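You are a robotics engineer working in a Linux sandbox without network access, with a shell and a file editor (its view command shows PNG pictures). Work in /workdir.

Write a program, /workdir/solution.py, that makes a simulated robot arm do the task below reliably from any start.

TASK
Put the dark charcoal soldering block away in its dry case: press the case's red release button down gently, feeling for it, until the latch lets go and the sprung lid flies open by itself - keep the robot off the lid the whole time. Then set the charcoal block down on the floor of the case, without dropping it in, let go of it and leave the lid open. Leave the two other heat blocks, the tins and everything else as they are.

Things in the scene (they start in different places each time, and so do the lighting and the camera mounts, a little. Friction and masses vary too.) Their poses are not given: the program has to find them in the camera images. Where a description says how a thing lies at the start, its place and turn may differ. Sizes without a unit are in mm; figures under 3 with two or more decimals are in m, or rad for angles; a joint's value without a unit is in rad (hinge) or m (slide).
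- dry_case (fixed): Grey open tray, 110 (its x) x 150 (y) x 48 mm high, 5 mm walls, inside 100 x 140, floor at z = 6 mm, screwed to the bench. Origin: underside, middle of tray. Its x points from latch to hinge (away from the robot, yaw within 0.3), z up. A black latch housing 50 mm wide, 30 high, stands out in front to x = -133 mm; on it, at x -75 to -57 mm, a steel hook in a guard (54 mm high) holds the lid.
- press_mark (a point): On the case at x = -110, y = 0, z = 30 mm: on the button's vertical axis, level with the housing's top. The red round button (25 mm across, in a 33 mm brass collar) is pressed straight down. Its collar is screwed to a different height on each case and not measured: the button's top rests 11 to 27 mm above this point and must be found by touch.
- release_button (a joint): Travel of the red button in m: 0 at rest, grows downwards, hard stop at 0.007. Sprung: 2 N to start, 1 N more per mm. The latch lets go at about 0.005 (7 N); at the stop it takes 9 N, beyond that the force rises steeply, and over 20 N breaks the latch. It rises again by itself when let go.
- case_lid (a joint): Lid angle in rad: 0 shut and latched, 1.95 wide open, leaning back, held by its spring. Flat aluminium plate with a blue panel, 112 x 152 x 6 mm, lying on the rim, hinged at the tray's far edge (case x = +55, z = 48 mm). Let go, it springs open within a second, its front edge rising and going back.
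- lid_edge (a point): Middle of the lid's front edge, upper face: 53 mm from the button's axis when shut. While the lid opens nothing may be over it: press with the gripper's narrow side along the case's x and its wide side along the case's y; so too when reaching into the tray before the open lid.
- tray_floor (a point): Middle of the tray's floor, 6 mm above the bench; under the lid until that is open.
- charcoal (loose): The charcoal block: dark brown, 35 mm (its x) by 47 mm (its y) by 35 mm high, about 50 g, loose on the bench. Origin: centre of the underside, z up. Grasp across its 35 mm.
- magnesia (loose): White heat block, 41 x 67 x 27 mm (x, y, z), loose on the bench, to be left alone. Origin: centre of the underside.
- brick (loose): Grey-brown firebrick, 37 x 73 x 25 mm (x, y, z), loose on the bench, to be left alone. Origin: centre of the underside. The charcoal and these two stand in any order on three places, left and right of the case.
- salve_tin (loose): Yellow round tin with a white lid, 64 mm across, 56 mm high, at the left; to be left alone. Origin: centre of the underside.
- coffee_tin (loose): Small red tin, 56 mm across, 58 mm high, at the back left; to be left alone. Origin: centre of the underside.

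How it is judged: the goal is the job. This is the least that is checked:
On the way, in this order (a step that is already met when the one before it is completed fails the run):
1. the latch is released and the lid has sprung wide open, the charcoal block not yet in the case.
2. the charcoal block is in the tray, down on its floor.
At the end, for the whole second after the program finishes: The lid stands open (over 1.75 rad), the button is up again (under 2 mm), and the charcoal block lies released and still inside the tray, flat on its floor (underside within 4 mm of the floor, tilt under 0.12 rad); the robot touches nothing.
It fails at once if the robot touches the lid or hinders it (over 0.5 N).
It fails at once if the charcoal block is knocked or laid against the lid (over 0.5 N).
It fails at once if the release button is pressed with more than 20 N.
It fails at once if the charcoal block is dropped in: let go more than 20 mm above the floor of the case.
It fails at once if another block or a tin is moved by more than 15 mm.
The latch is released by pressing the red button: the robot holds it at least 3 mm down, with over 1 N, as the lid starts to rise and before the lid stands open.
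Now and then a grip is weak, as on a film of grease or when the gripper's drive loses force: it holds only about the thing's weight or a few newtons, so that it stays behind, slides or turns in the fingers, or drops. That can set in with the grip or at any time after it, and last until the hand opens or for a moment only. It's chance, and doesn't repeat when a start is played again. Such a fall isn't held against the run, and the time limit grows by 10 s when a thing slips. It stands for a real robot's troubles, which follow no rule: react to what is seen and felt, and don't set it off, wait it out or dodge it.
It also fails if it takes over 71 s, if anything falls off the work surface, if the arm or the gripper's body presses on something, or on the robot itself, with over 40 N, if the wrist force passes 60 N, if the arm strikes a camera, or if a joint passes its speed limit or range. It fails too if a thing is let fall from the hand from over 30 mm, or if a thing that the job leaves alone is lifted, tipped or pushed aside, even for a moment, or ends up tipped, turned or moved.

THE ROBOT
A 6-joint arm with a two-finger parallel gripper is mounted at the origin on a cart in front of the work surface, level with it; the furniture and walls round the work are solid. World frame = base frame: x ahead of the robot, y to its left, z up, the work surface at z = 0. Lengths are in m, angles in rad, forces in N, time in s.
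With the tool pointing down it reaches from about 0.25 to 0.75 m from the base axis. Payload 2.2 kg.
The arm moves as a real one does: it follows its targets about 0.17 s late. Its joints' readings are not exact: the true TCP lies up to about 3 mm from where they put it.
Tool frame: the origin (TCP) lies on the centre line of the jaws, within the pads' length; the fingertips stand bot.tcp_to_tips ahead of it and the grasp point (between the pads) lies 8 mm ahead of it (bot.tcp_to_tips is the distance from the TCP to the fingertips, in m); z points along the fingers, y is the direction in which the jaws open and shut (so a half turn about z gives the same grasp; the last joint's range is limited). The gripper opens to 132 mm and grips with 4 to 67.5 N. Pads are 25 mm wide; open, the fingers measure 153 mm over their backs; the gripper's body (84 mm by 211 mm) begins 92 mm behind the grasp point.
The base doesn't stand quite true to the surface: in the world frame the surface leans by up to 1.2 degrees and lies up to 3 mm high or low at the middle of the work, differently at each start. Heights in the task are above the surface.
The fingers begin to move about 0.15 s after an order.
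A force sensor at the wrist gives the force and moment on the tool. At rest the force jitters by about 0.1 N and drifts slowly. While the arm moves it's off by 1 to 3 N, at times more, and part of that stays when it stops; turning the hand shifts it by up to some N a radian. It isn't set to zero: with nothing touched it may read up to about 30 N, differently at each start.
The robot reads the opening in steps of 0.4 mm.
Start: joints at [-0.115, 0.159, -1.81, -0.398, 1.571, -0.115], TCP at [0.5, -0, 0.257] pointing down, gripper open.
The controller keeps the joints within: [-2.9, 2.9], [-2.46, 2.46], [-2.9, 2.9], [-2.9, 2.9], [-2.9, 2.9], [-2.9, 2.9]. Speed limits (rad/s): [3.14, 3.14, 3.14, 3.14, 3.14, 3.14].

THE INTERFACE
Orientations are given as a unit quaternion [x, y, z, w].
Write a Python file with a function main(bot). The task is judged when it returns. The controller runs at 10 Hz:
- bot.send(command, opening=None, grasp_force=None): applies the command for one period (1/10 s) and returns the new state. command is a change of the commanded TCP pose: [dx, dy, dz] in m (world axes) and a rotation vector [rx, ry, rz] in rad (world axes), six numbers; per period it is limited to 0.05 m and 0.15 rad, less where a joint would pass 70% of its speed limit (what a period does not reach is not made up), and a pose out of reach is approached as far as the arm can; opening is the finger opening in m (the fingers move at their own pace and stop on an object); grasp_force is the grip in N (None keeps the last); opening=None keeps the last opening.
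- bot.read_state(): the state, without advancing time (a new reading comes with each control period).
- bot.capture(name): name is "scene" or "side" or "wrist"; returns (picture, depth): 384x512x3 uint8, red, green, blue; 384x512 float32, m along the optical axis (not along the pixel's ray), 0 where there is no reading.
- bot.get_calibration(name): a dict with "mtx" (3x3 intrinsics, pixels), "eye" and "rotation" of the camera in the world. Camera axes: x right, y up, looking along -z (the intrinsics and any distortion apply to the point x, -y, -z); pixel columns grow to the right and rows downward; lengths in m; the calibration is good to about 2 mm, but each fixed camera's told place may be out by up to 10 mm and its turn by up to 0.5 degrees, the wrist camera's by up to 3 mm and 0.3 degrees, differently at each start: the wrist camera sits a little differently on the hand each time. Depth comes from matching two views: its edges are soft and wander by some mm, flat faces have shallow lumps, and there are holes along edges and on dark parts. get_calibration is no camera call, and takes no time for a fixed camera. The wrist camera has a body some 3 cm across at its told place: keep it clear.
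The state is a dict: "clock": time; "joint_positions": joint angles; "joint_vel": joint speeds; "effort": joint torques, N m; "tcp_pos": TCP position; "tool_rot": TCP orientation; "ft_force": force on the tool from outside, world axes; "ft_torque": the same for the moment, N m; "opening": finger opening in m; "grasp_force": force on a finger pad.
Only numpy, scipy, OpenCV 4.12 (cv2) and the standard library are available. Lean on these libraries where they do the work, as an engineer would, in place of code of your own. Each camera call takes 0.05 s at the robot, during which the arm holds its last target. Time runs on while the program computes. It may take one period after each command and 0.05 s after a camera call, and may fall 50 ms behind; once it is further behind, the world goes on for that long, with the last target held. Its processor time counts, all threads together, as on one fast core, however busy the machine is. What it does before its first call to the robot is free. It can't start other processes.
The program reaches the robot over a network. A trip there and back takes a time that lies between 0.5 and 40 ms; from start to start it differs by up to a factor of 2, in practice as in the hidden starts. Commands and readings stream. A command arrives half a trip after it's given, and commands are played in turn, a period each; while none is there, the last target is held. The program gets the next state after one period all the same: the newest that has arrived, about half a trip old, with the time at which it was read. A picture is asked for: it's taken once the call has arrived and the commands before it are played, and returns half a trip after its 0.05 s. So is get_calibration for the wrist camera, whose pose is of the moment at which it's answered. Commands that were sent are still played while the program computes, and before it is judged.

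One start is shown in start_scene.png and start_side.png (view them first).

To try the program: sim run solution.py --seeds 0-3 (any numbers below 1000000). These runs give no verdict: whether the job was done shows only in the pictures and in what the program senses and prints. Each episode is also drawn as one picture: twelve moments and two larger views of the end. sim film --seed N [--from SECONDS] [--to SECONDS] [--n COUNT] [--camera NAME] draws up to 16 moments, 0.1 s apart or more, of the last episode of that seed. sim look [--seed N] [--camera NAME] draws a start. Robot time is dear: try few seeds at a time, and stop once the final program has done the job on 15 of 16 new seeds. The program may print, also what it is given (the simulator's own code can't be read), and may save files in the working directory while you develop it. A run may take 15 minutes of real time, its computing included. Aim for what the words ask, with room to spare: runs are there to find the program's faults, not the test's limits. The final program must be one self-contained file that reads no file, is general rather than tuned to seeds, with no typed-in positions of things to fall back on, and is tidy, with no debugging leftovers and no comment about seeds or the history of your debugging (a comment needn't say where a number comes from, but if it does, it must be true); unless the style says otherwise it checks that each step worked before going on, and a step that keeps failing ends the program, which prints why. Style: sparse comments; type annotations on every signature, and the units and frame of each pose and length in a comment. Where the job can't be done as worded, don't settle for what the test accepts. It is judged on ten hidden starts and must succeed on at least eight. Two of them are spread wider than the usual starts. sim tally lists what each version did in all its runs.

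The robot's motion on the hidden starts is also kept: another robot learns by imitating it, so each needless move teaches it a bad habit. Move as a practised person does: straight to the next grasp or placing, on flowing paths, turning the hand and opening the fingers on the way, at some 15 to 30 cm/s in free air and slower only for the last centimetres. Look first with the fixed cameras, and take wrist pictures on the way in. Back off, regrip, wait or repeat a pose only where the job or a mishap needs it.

View /workdir/start_scene.png

View /workdir/start_side.png

```bash
cd /workdir; ls -la; sim --help; sim run --help; sim film --help; sim look --help; python3 -V; nproc
```

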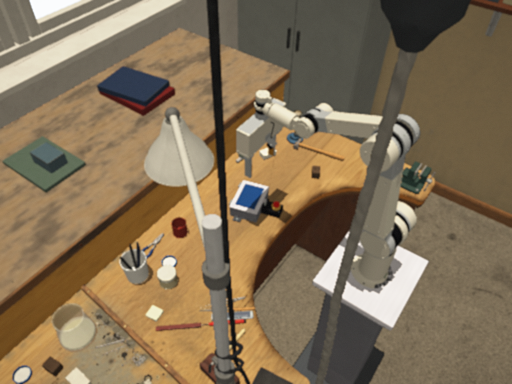

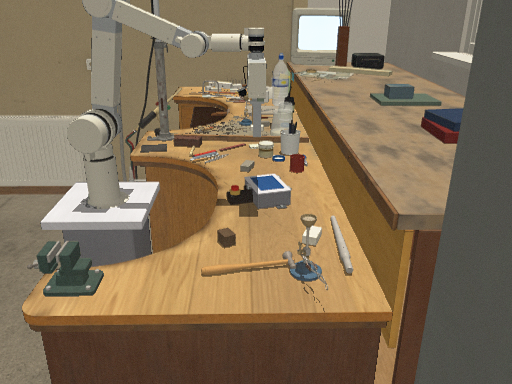

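```text
total 612
drwxr-xr-x  3 agent agent   4096 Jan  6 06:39 .
drwxr-xr-x 23 root  root    4096 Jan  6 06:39 ..
drwxr-xr-x  2 agent agent   4096 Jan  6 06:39 pics
-rw-r--r--  1 agent agent 281814 Jan  1  1970 start_scene.png
-rw-r--r--  1 agent agent 328637 Jan  1  1970 start_side.png
usage: sim [-h] {run,look,film,tally} ...

positional arguments:
  {run,look,film,tally}

options:
  -h, --help            show this help message and exit
usage: sim run [-h] [--seeds SEEDS] [--film] program

positional arguments:
  program

options:
  -h, --help     show this help message and exit
  --seeds SEEDS
  --film
usage: sim film [-h] [--seed SEED] [--from START] [--to STOP] [--n N]
                [--camera CAMERA]

options:
  -h, --help       show this help message and exit
  --seed SEED
  --from START
  --to STOP
  --n N
  --camera CAMERA
usage: sim look [-h] [--seed SEED] [--camera CAMERA]

options:
  -h, --help       show this help message and exit
  --seed SEED
  --camera CAMERA
Python 3.13.15
4
```

```bash
cd /workdir; mkdir -p dev; cat > dev/grab.py <<'E'
import numpy as np, pickle, time
def main(bot):
    d={'state':bot.read_state(),'tips':bot.tcp_to_tips}
    for n in ('scene','side','wrist'):
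        d[n]=(bot.capture(n),bot.get_calibration(n))
    print(d['state'],d['tips'],[d[n][1] for n in ('scene','side','wrist')], dir(bot))
    pickle.dump(d,open('/workdir/dev/g_%d.pkl'%int(time.time()*1000),'wb'))
E
time sim run dev/grab.py --seeds 0-5; ls -la dev pics
```

```text
seed 0: ran (1.51 s)
  peaks (forces smoothed over 0.04 s; joint_speed as a share of its limit): {'wrist_N': 0.03, 'joint_speed': 0.0}
  printed:
    {'clock': 0.0, 'joint_positions': array([-0.11458714,  0.15945609, -1.81064418, -0.39713128,  1.57081188,
           -0.11460298]), 'joint_vel': array([ 0.00037477, -0.00029628, -0.0004443 , -0.00022815, -0.00112022,
           -0.00017132]), 'effort': array([-1.59902090e-01, -2.27355996e+01,  1.17748656e+01, -3.00477269e+00,
           -2.72234140e-02,  9.58744263e-03]), 'tcp_pos': array([4.99544599e-01, 4.78772809e-05, 2.56600367e-01]), 'tool_rot': array([ 9.99999410e-01,  7.90723414e-06, -1.07831567e-03, -1.31939771e-04]), 'ft_force': array([  5.84963784,  11.44073558, -19.17584492]), 'ft_torque': array([ 0.21508664, -0.15464062, -0.02610017]), 'grasp_force': 0.0, 'opening': 0.132534} 0.019 [{'mtx': array([[447.42950579,   0.        , 256.93103251],
           [  0.        , 447.42950579, 194.88409924],
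           [  0.        ,   0.        ,   1.        ]]), 'eye': array([-0.1754898 ,  0.94262882,  1.3232909 ]), 'rotation': array([-0.11154668,  0.34780593,  0.89554216, -0.25415077])}, {'mtx': array([[460.76886056,   0.        , 256.60434788],
           [  0.        , 460.76886056, 186.2875577 ],
           [  0.        ,   0.        ,   1.        ]]), 'eye': array([ 0.42932597, -1.42181118,  0.57398774]), 'rotation': array([ 0.57417419, -0.00555493, -0.03024735,  0.81815539])}, {'mtx': array([[352.95249025,   0.        , 255.55091963],
           [  0.        , 352.95249025, 192.18852719],
           [  0.        ,   0.        ,   1.        ]]), 'eye': array([ 0.56995877, -0.00795676,  0.4358813 ]), 'rotation': array([ 0.08014508, -0.08026186,  0.70263269, -0.70245434])}] ['Unreachable', '__class__', '__delattr__', '__dict__', '__dir__', '__doc__', '__eq__', '__format__', '__ge__', '__getattribute__', '__getstate__', '__gt__', '__hash__', '__init__', '__init_subclass__', '__le__', '__lt__', '__module__', '__ne__', '__new__', '__reduce__', '__reduce_ex__', '__repr__', '__setattr__', '__sizeof__', '__str__', '__subclasshook__', '__weakref__', 'capture', 'get_calibration', 'read_state', 'send', 'tcp_to_tips']
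seed 1: ran (1.53 s)
  peaks (forces smoothed over 0.04 s; joint_speed as a share of its limit): {'wrist_N': 0.02, 'joint_speed': 0.0}
  printed:
    {'clock': 0.0, 'joint_positions': array([-0.11459802,  0.15944546, -1.8106482 , -0.39713911,  1.57080188,
           -0.11459911]), 'joint_vel': array([-0.00011917,  0.00017034,  0.00106845,  0.00033079,  0.00102119,
            0.00077484]), 'effort': array([ 3.41254106e-04, -1.52675895e+01,  1.18560090e+01, -3.01761353e+00,
            2.03394678e-02,  2.27961996e-02]), 'tcp_pos': array([4.99544684e-01, 3.99964291e-05, 2.56605191e-01]), 'tool_rot': array([ 9.99999418e-01,  5.43419725e-07, -1.07171545e-03, -1.26154231e-04]), 'ft_force': array([  1.75834327, -10.76580713,  -4.94094716]), 'ft_torque': array([-0.02743743,  0.07300284, -0.16116241]), 'grasp_force': 0.0, 'opening': 0.132534} 0.019 [{'mtx': array([[447.42950579,   0.        , 256.93103251],
           [  0.        , 447.42950579, 194.88409924],
           [  0.        ,   0.        ,   1.        ]]), 'eye': array([-0.13629842,  0.97828882,  1.31796811]), 'rotation': array([-0.10583123,  0.35141589,  0.88713794, -0.27980867])}, {'mtx': array([[460.76886056,   0.        , 256.60434788],
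           [  0.        , 460.76886056, 186.2875577 ],
           [  0.        ,   0.        ,   1.        ]]), 'eye': array([ 0.45695982, -1.41008796,  0.61278127]), 'rotation': array([ 5.55645641e-01, -2.40088505e-05, -2.59611382e-02,  8.31013803e-01])}, {'mtx': array([[352.95249025,   0.        , 255.55091963],
           [  0.        , 352.95249025, 192.18852719],
           [  0.        ,   0.        ,   1.        ]]), 'eye': array([ 0.56995648, -0.00796381,  0.43588946]), 'rotation': array([ 0.08014402, -0.08025303,  0.70263807, -0.70245009])}] ['Unreachable', '__class__', '__delattr__', '__dict__', '__dir__', '__doc__', '__eq__', '__format__', '__ge__', '__getattribute__', '__getstate__', '__gt__', '__hash__', '__init__', '__init_subclass__', '__le__', '__lt__', '__module__', '__ne__', '__new__', '__reduce__', '__reduce_ex__', '__repr__', '__setattr__', '__sizeof__', '__str__', '__subclasshook__', '__weakref__', 'capture', 'get_calibration', 'read_state', 'send', 'tcp_to_tips']
seed 2: ran (1.54 s)
  peaks (forces smoothed over 0.04 s; joint_speed as a share of its limit): {'wrist_N': 0.02, 'joint_speed': 0.0}
  printed:
    {'clock': 0.0, 'joint_positions': array([-0.11458074,  0.15946019, -1.8106457 , -0.39713225,  1.57081334,
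           -0.11459803]), 'joint_vel': array([-6.71055117e-06, -6.46566150e-05,  2.81435431e-04, -1.22094983e-04,
            5.48232229e-04, -4.56735178e-04]), 'effort': array([-1.94776796e-01, -2.28796041e+01,  1.17572196e+01, -3.00001621e+00,
           -2.96178981e-02, -1.79114043e-02]), 'tcp_pos': array([4.99544373e-01, 5.14557222e-05, 2.56597828e-01]), 'tool_rot': array([ 9.99999407e-01,  8.63417730e-06, -1.08054478e-03, -1.32924228e-04]), 'ft_force': array([ -0.43559451,  -4.21835317, -16.41867328]), 'ft_torque': array([ 2.84189056e-01, -2.67936413e-02,  1.06461842e-04]), 'grasp_force': 0.0, 'opening': 0.132534} 0.019 [{'mtx': array([[447.42950579,   0.        , 256.93103251],
           [  0.        , 447.42950579, 194.88409924],
           [  0.        ,   0.        ,   1.        ]]), 'eye': array([-0.18654318,  0.94191133,  1.32466677]), 'rotation': array([-0.11307718,  0.34694379,  0.88992764, -0.27362814])}, {'mtx': array([[460.76886056,   0.        , 256.60434788],
           [  0.        , 460.76886056, 186.2875577 ],
           [  0.        ,   0.        ,   1.        ]]), 'eye': array([ 0.45090889, -1.42161859,  0.58614542]), 'rotation': array([ 0.5762    , -0.00961657, -0.02317885,  0.81692339])}, {'mtx': array([[352.95249025,   0.        , 255.55091963],
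           [  0.        , 352.95249025, 192.18852719],
           [  0.        ,   0.        ,   1.        ]]), 'eye': array([ 0.56995752, -0.00795512,  0.43588278]), 'rotation': array([ 0.08014496, -0.08026339,  0.70263167, -0.7024552 ])}] ['Unreachable', '__class__', '__delattr__', '__dict__', '__dir__', '__doc__', '__eq__', '__format__', '__ge__', '__getattribute__', '__getstate__', '__gt__', '__hash__', '__init__', '__init_subclass__', '__le__', '__lt__', '__module__', '__ne__', '__new__', '__reduce__', '__reduce_ex__', '__repr__', '__setattr__', '__sizeof__', '__str__', '__subclasshook__', '__weakref__', 'capture', 'get_calibration', 'read_state', 'send', 'tcp_to_tips']
seed 3: ran (1.53 s)
  peaks (forces smoothed over 0.04 s; joint_speed as a share of its limit): {'wrist_N': 0.02, 'joint_speed': 0.0}
  printed:
    {'clock': 0.0, 'joint_positions': array([-0.11459557,  0.15947302, -1.81064355, -0.39712841,  1.57081251,
           -0.11459987]), 'joint_vel': array([-2.92986223e-04,  3.52251459e-04,  2.41601980e-05,  3.68641684e-04,
           -7.32602684e-04, -4.78250556e-04]), 'effort': array([-4.53344673e-02, -2.33536032e+01,  1.16670282e+01, -2.95032479e+00,
           -9.43402679e-03, -3.66962749e-03]), 'tcp_pos': array([4.99544305e-01, 4.38561318e-05, 2.56591759e-01]), 'tool_rot': array([ 9.99999399e-01,  2.14241841e-06, -1.08780280e-03, -1.33352275e-04]), 'ft_force': array([ 5.35722871, -0.10410413,  0.33903315]), 'ft_torque': array([-0.00603596, -0.07085563,  0.01181432]), 'grasp_force': 0.0, 'opening': 0.132534} 0.019 [{'mtx': array([[447.42950579,   0.        , 256.93103251],
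           [  0.        , 447.42950579, 194.88409924],
           [  0.        ,   0.        ,   1.        ]]), 'eye': array([-0.19712342,  0.96523564,  1.30841791]), 'rotation': array([-0.11589102,  0.35712536,  0.88294192, -0.28185868])}, {'mtx': array([[460.76886056,   0.        , 256.60434788],
           [  0.        , 460.76886056, 186.2875577 ],
           [  0.        ,   0.        ,   1.        ]]), 'eye': array([ 0.41679994, -1.41745595,  0.59170309]), 'rotation': array([ 0.56283801, -0.03354134, -0.00742697,  0.82585301])}, {'mtx': array([[352.95249025,   0.        , 255.55091963],
           [  0.        , 352.95249025, 192.18852719],
           [  0.        ,   0.        ,   1.        ]]), 'eye': array([ 0.56996157, -0.0079634 ,  0.4358736 ]), 'rotation': array([ 0.08015069, -0.0802679 ,  0.70263573, -0.70244997])}] ['Unreachable', '__class__', '__delattr__', '__dict__', '__dir__', '__doc__', '__eq__', '__format__', '__ge__', '__getattribute__', '__getstate__', '__gt__', '__hash__', '__init__', '__init_subclass__', '__le__', '__lt__', '__module__', '__ne__', '__new__', '__reduce__', '__reduce_ex__', '__repr__', '__setattr__', '__sizeof__', '__str__', '__subclasshook__', '__weakref__', 'capture', 'get_calibration', 'read_state', 'send', 'tcp_to_tips']
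seed 4: ran (1.51 s)
  peaks (forces smoothed over 0.04 s; joint_speed as a share of its limit): {'wrist_N': 0.02, 'joint_speed': 0.0}
  printed:
    {'clock': 0.0, 'joint_positions': array([-0.11460136,  0.1594496 , -1.81064651, -0.39713429,  1.57080077,
           -0.11460008]), 'joint_vel': array([-0.00012037,  0.00029661,  0.00056171,  0.00027533, -0.00066514,
            0.00019522]), 'effort': array([ 4.43719883e-02, -2.25584851e+01,  1.18133419e+01, -3.00621341e+00,
           -2.37218443e-02, -1.34223775e-02]), 'tcp_pos': array([4.99544129e-01, 3.81178978e-05, 2.56603071e-01]), 'tool_rot': array([ 9.99999414e-01, -6.45745433e-07, -1.07538943e-03, -1.26017031e-04]), 'ft_force': array([-13.23930261,  -1.03220207,  -4.04786205]), 'ft_torque': array([-0.00291674,  0.36123015, -0.07418326]), 'grasp_force': 0.0, 'opening': 0.132534} 0.019 [{'mtx': array([[447.42950579,   0.        , 256.93103251],
           [  0.        , 447.42950579, 194.88409924],
           [  0.        ,   0.        ,   1.        ]]), 'eye': array([-0.14926019,  0.98711577,  1.34084397]), 'rotation': array([-0.10018929,  0.35434037,  0.88698571, -0.27867787])}, {'mtx': array([[460.76886056,   0.        , 256.60434788],
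           [  0.        , 460.76886056, 186.2875577 ],
           [  0.        ,   0.        ,   1.        ]]), 'eye': array([ 0.44290529, -1.40869021,  0.61984525]), 'rotation': array([ 0.56312121, -0.01571419, -0.01686332,  0.82605278])}, {'mtx': array([[352.95249025,   0.        , 255.55091963],
           [  0.        , 352.95249025, 192.18852719],
           [  0.        ,   0.        ,   1.        ]]), 'eye': array([ 0.56995776, -0.00796597,  0.43588754]), 'rotation': array([ 0.08014586, -0.08025449,  0.70263939, -0.7024484 ])}] ['Unreachable', '__class__', '__delattr__', '__dict__', '__dir__', '__doc__', '__eq__', '__format__', '__ge__', '__getattribute__', '__getstate__', '__gt__', '__hash__', '__init__', '__init_subclass__', '__le__', '__lt__', '__module__', '__ne__', '__new__', '__reduce__', '__reduce_ex__', '__repr__', '__setattr__', '__sizeof__', '__str__', '__subclasshook__', '__weakref__', 'capture', 'get_calibration', 'read_state', 'send', 'tcp_to_tips']
seed 5: ran (1.54 s)
  peaks (forces smoothed over 0.04 s; joint_speed as a share of its limit): {'wrist_N': 0.02, 'joint_speed': 0.0}
  printed:
    {'clock': 0.0, 'joint_positions': array([-0.11457742,  0.1594552 , -1.81064663, -0.39713306,  1.57081765,
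           -0.11460182]), 'joint_vel': array([ 2.26898292e-04,  7.70470523e-04, -1.59576183e-04, -6.19703872e-04,
            3.72317938e-04, -1.33631967e-05]), 'effort': array([-2.58969235e-01, -1.56090295e+01,  1.17464362e+01, -2.98534742e+00,
           -6.26983252e-02,  1.11145648e-02]), 'tcp_pos': array([4.99544311e-01, 5.41754118e-05, 2.56600034e-01]), 'tool_rot': array([ 9.99999410e-01,  1.21887837e-05, -1.07787735e-03, -1.34789713e-04]), 'ft_force': array([  2.70026793, -13.48652058,  -2.60728617]), 'ft_torque': array([-0.91945187, -0.22987856,  0.23151587]), 'grasp_force': 0.0, 'opening': 0.132534} 0.019 [{'mtx': array([[447.42950579,   0.        , 256.93103251],
           [  0.        , 447.42950579, 194.88409924],
           [  0.        ,   0.        ,   1.        ]]), 'eye': array([-0.16665036,  0.96484512,  1.32568634]), 'rotation': array([-0.1182437 ,  0.35513676,  0.88611858, -0.27329502])}, {'mtx': array([[460.76886056,   0.        , 256.60434788],
           [  0.        , 460.76886056, 186.2875577 ],
           [  0.        ,   0.        ,   1.        ]]), 'eye': array([ 0.4557907 , -1.43141387,  0.57360024]), 'rotation': array([ 0.57645477, -0.00108781, -0.01841936,  0.81692071])}, {'mtx': array([[352.95249025,   0.        , 255.55091963],
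           [  0.        , 352.95249025, 192.18852719],
           [  0.        ,   0.        ,   1.        ]]), 'eye': array([ 0.56995679, -0.00795244,  0.43588317]), 'rotation': array([ 0.08014398, -0.08026347,  0.70262987, -0.7024571 ])}] ['Unreachable', '__class__', '__delattr__', '__dict__', '__dir__', '__doc__', '__eq__', '__format__', '__ge__', '__getattribute__', '__getstate__', '__gt__', '__hash__', '__init__', '__init_subclass__', '__le__', '__lt__', '__module__', '__ne__', '__new__', '__reduce__', '__reduce_ex__', '__repr__', '__setattr__', '__sizeof__', '__str__', '__subclasshook__', '__weakref__', 'capture', 'get_calibration', 'read_state', 'send', 'tcp_to_tips']
6 run
dev:
total 24228
drwxr-xr-x 2 agent agent    4096 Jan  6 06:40 .
drwxr-xr-x 4 agent agent    4096 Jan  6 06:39 ..
-rw-r--r-- 1 agent agent 4130612 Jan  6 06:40 g_1799217611791.pkl
-rw-r--r-- 1 agent agent 4130612 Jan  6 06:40 g_1799217611874.pkl
-rw-r--r-- 1 agent agent 4130612 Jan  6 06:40 g_1799217612249.pkl
-rw-r--r-- 1 agent agent 4130612 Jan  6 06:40 g_1799217612482.pkl
-rw-r--r-- 1 agent agent 4130612 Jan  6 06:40 g_1799217622712.pkl
-rw-r--r-- 1 agent agent 4130612 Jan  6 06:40 g_1799217623080.pkl
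-rw-r--r-- 1 agent agent     358 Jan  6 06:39 grab.py

pics:
total 8
drwxr-xr-x 2 agent agent 4096 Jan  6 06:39 .
drwxr-xr-x 4 agent agent 4096 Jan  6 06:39 ..

real	0m28.350s
user	0m0.077s
sys	0m0.016s
```

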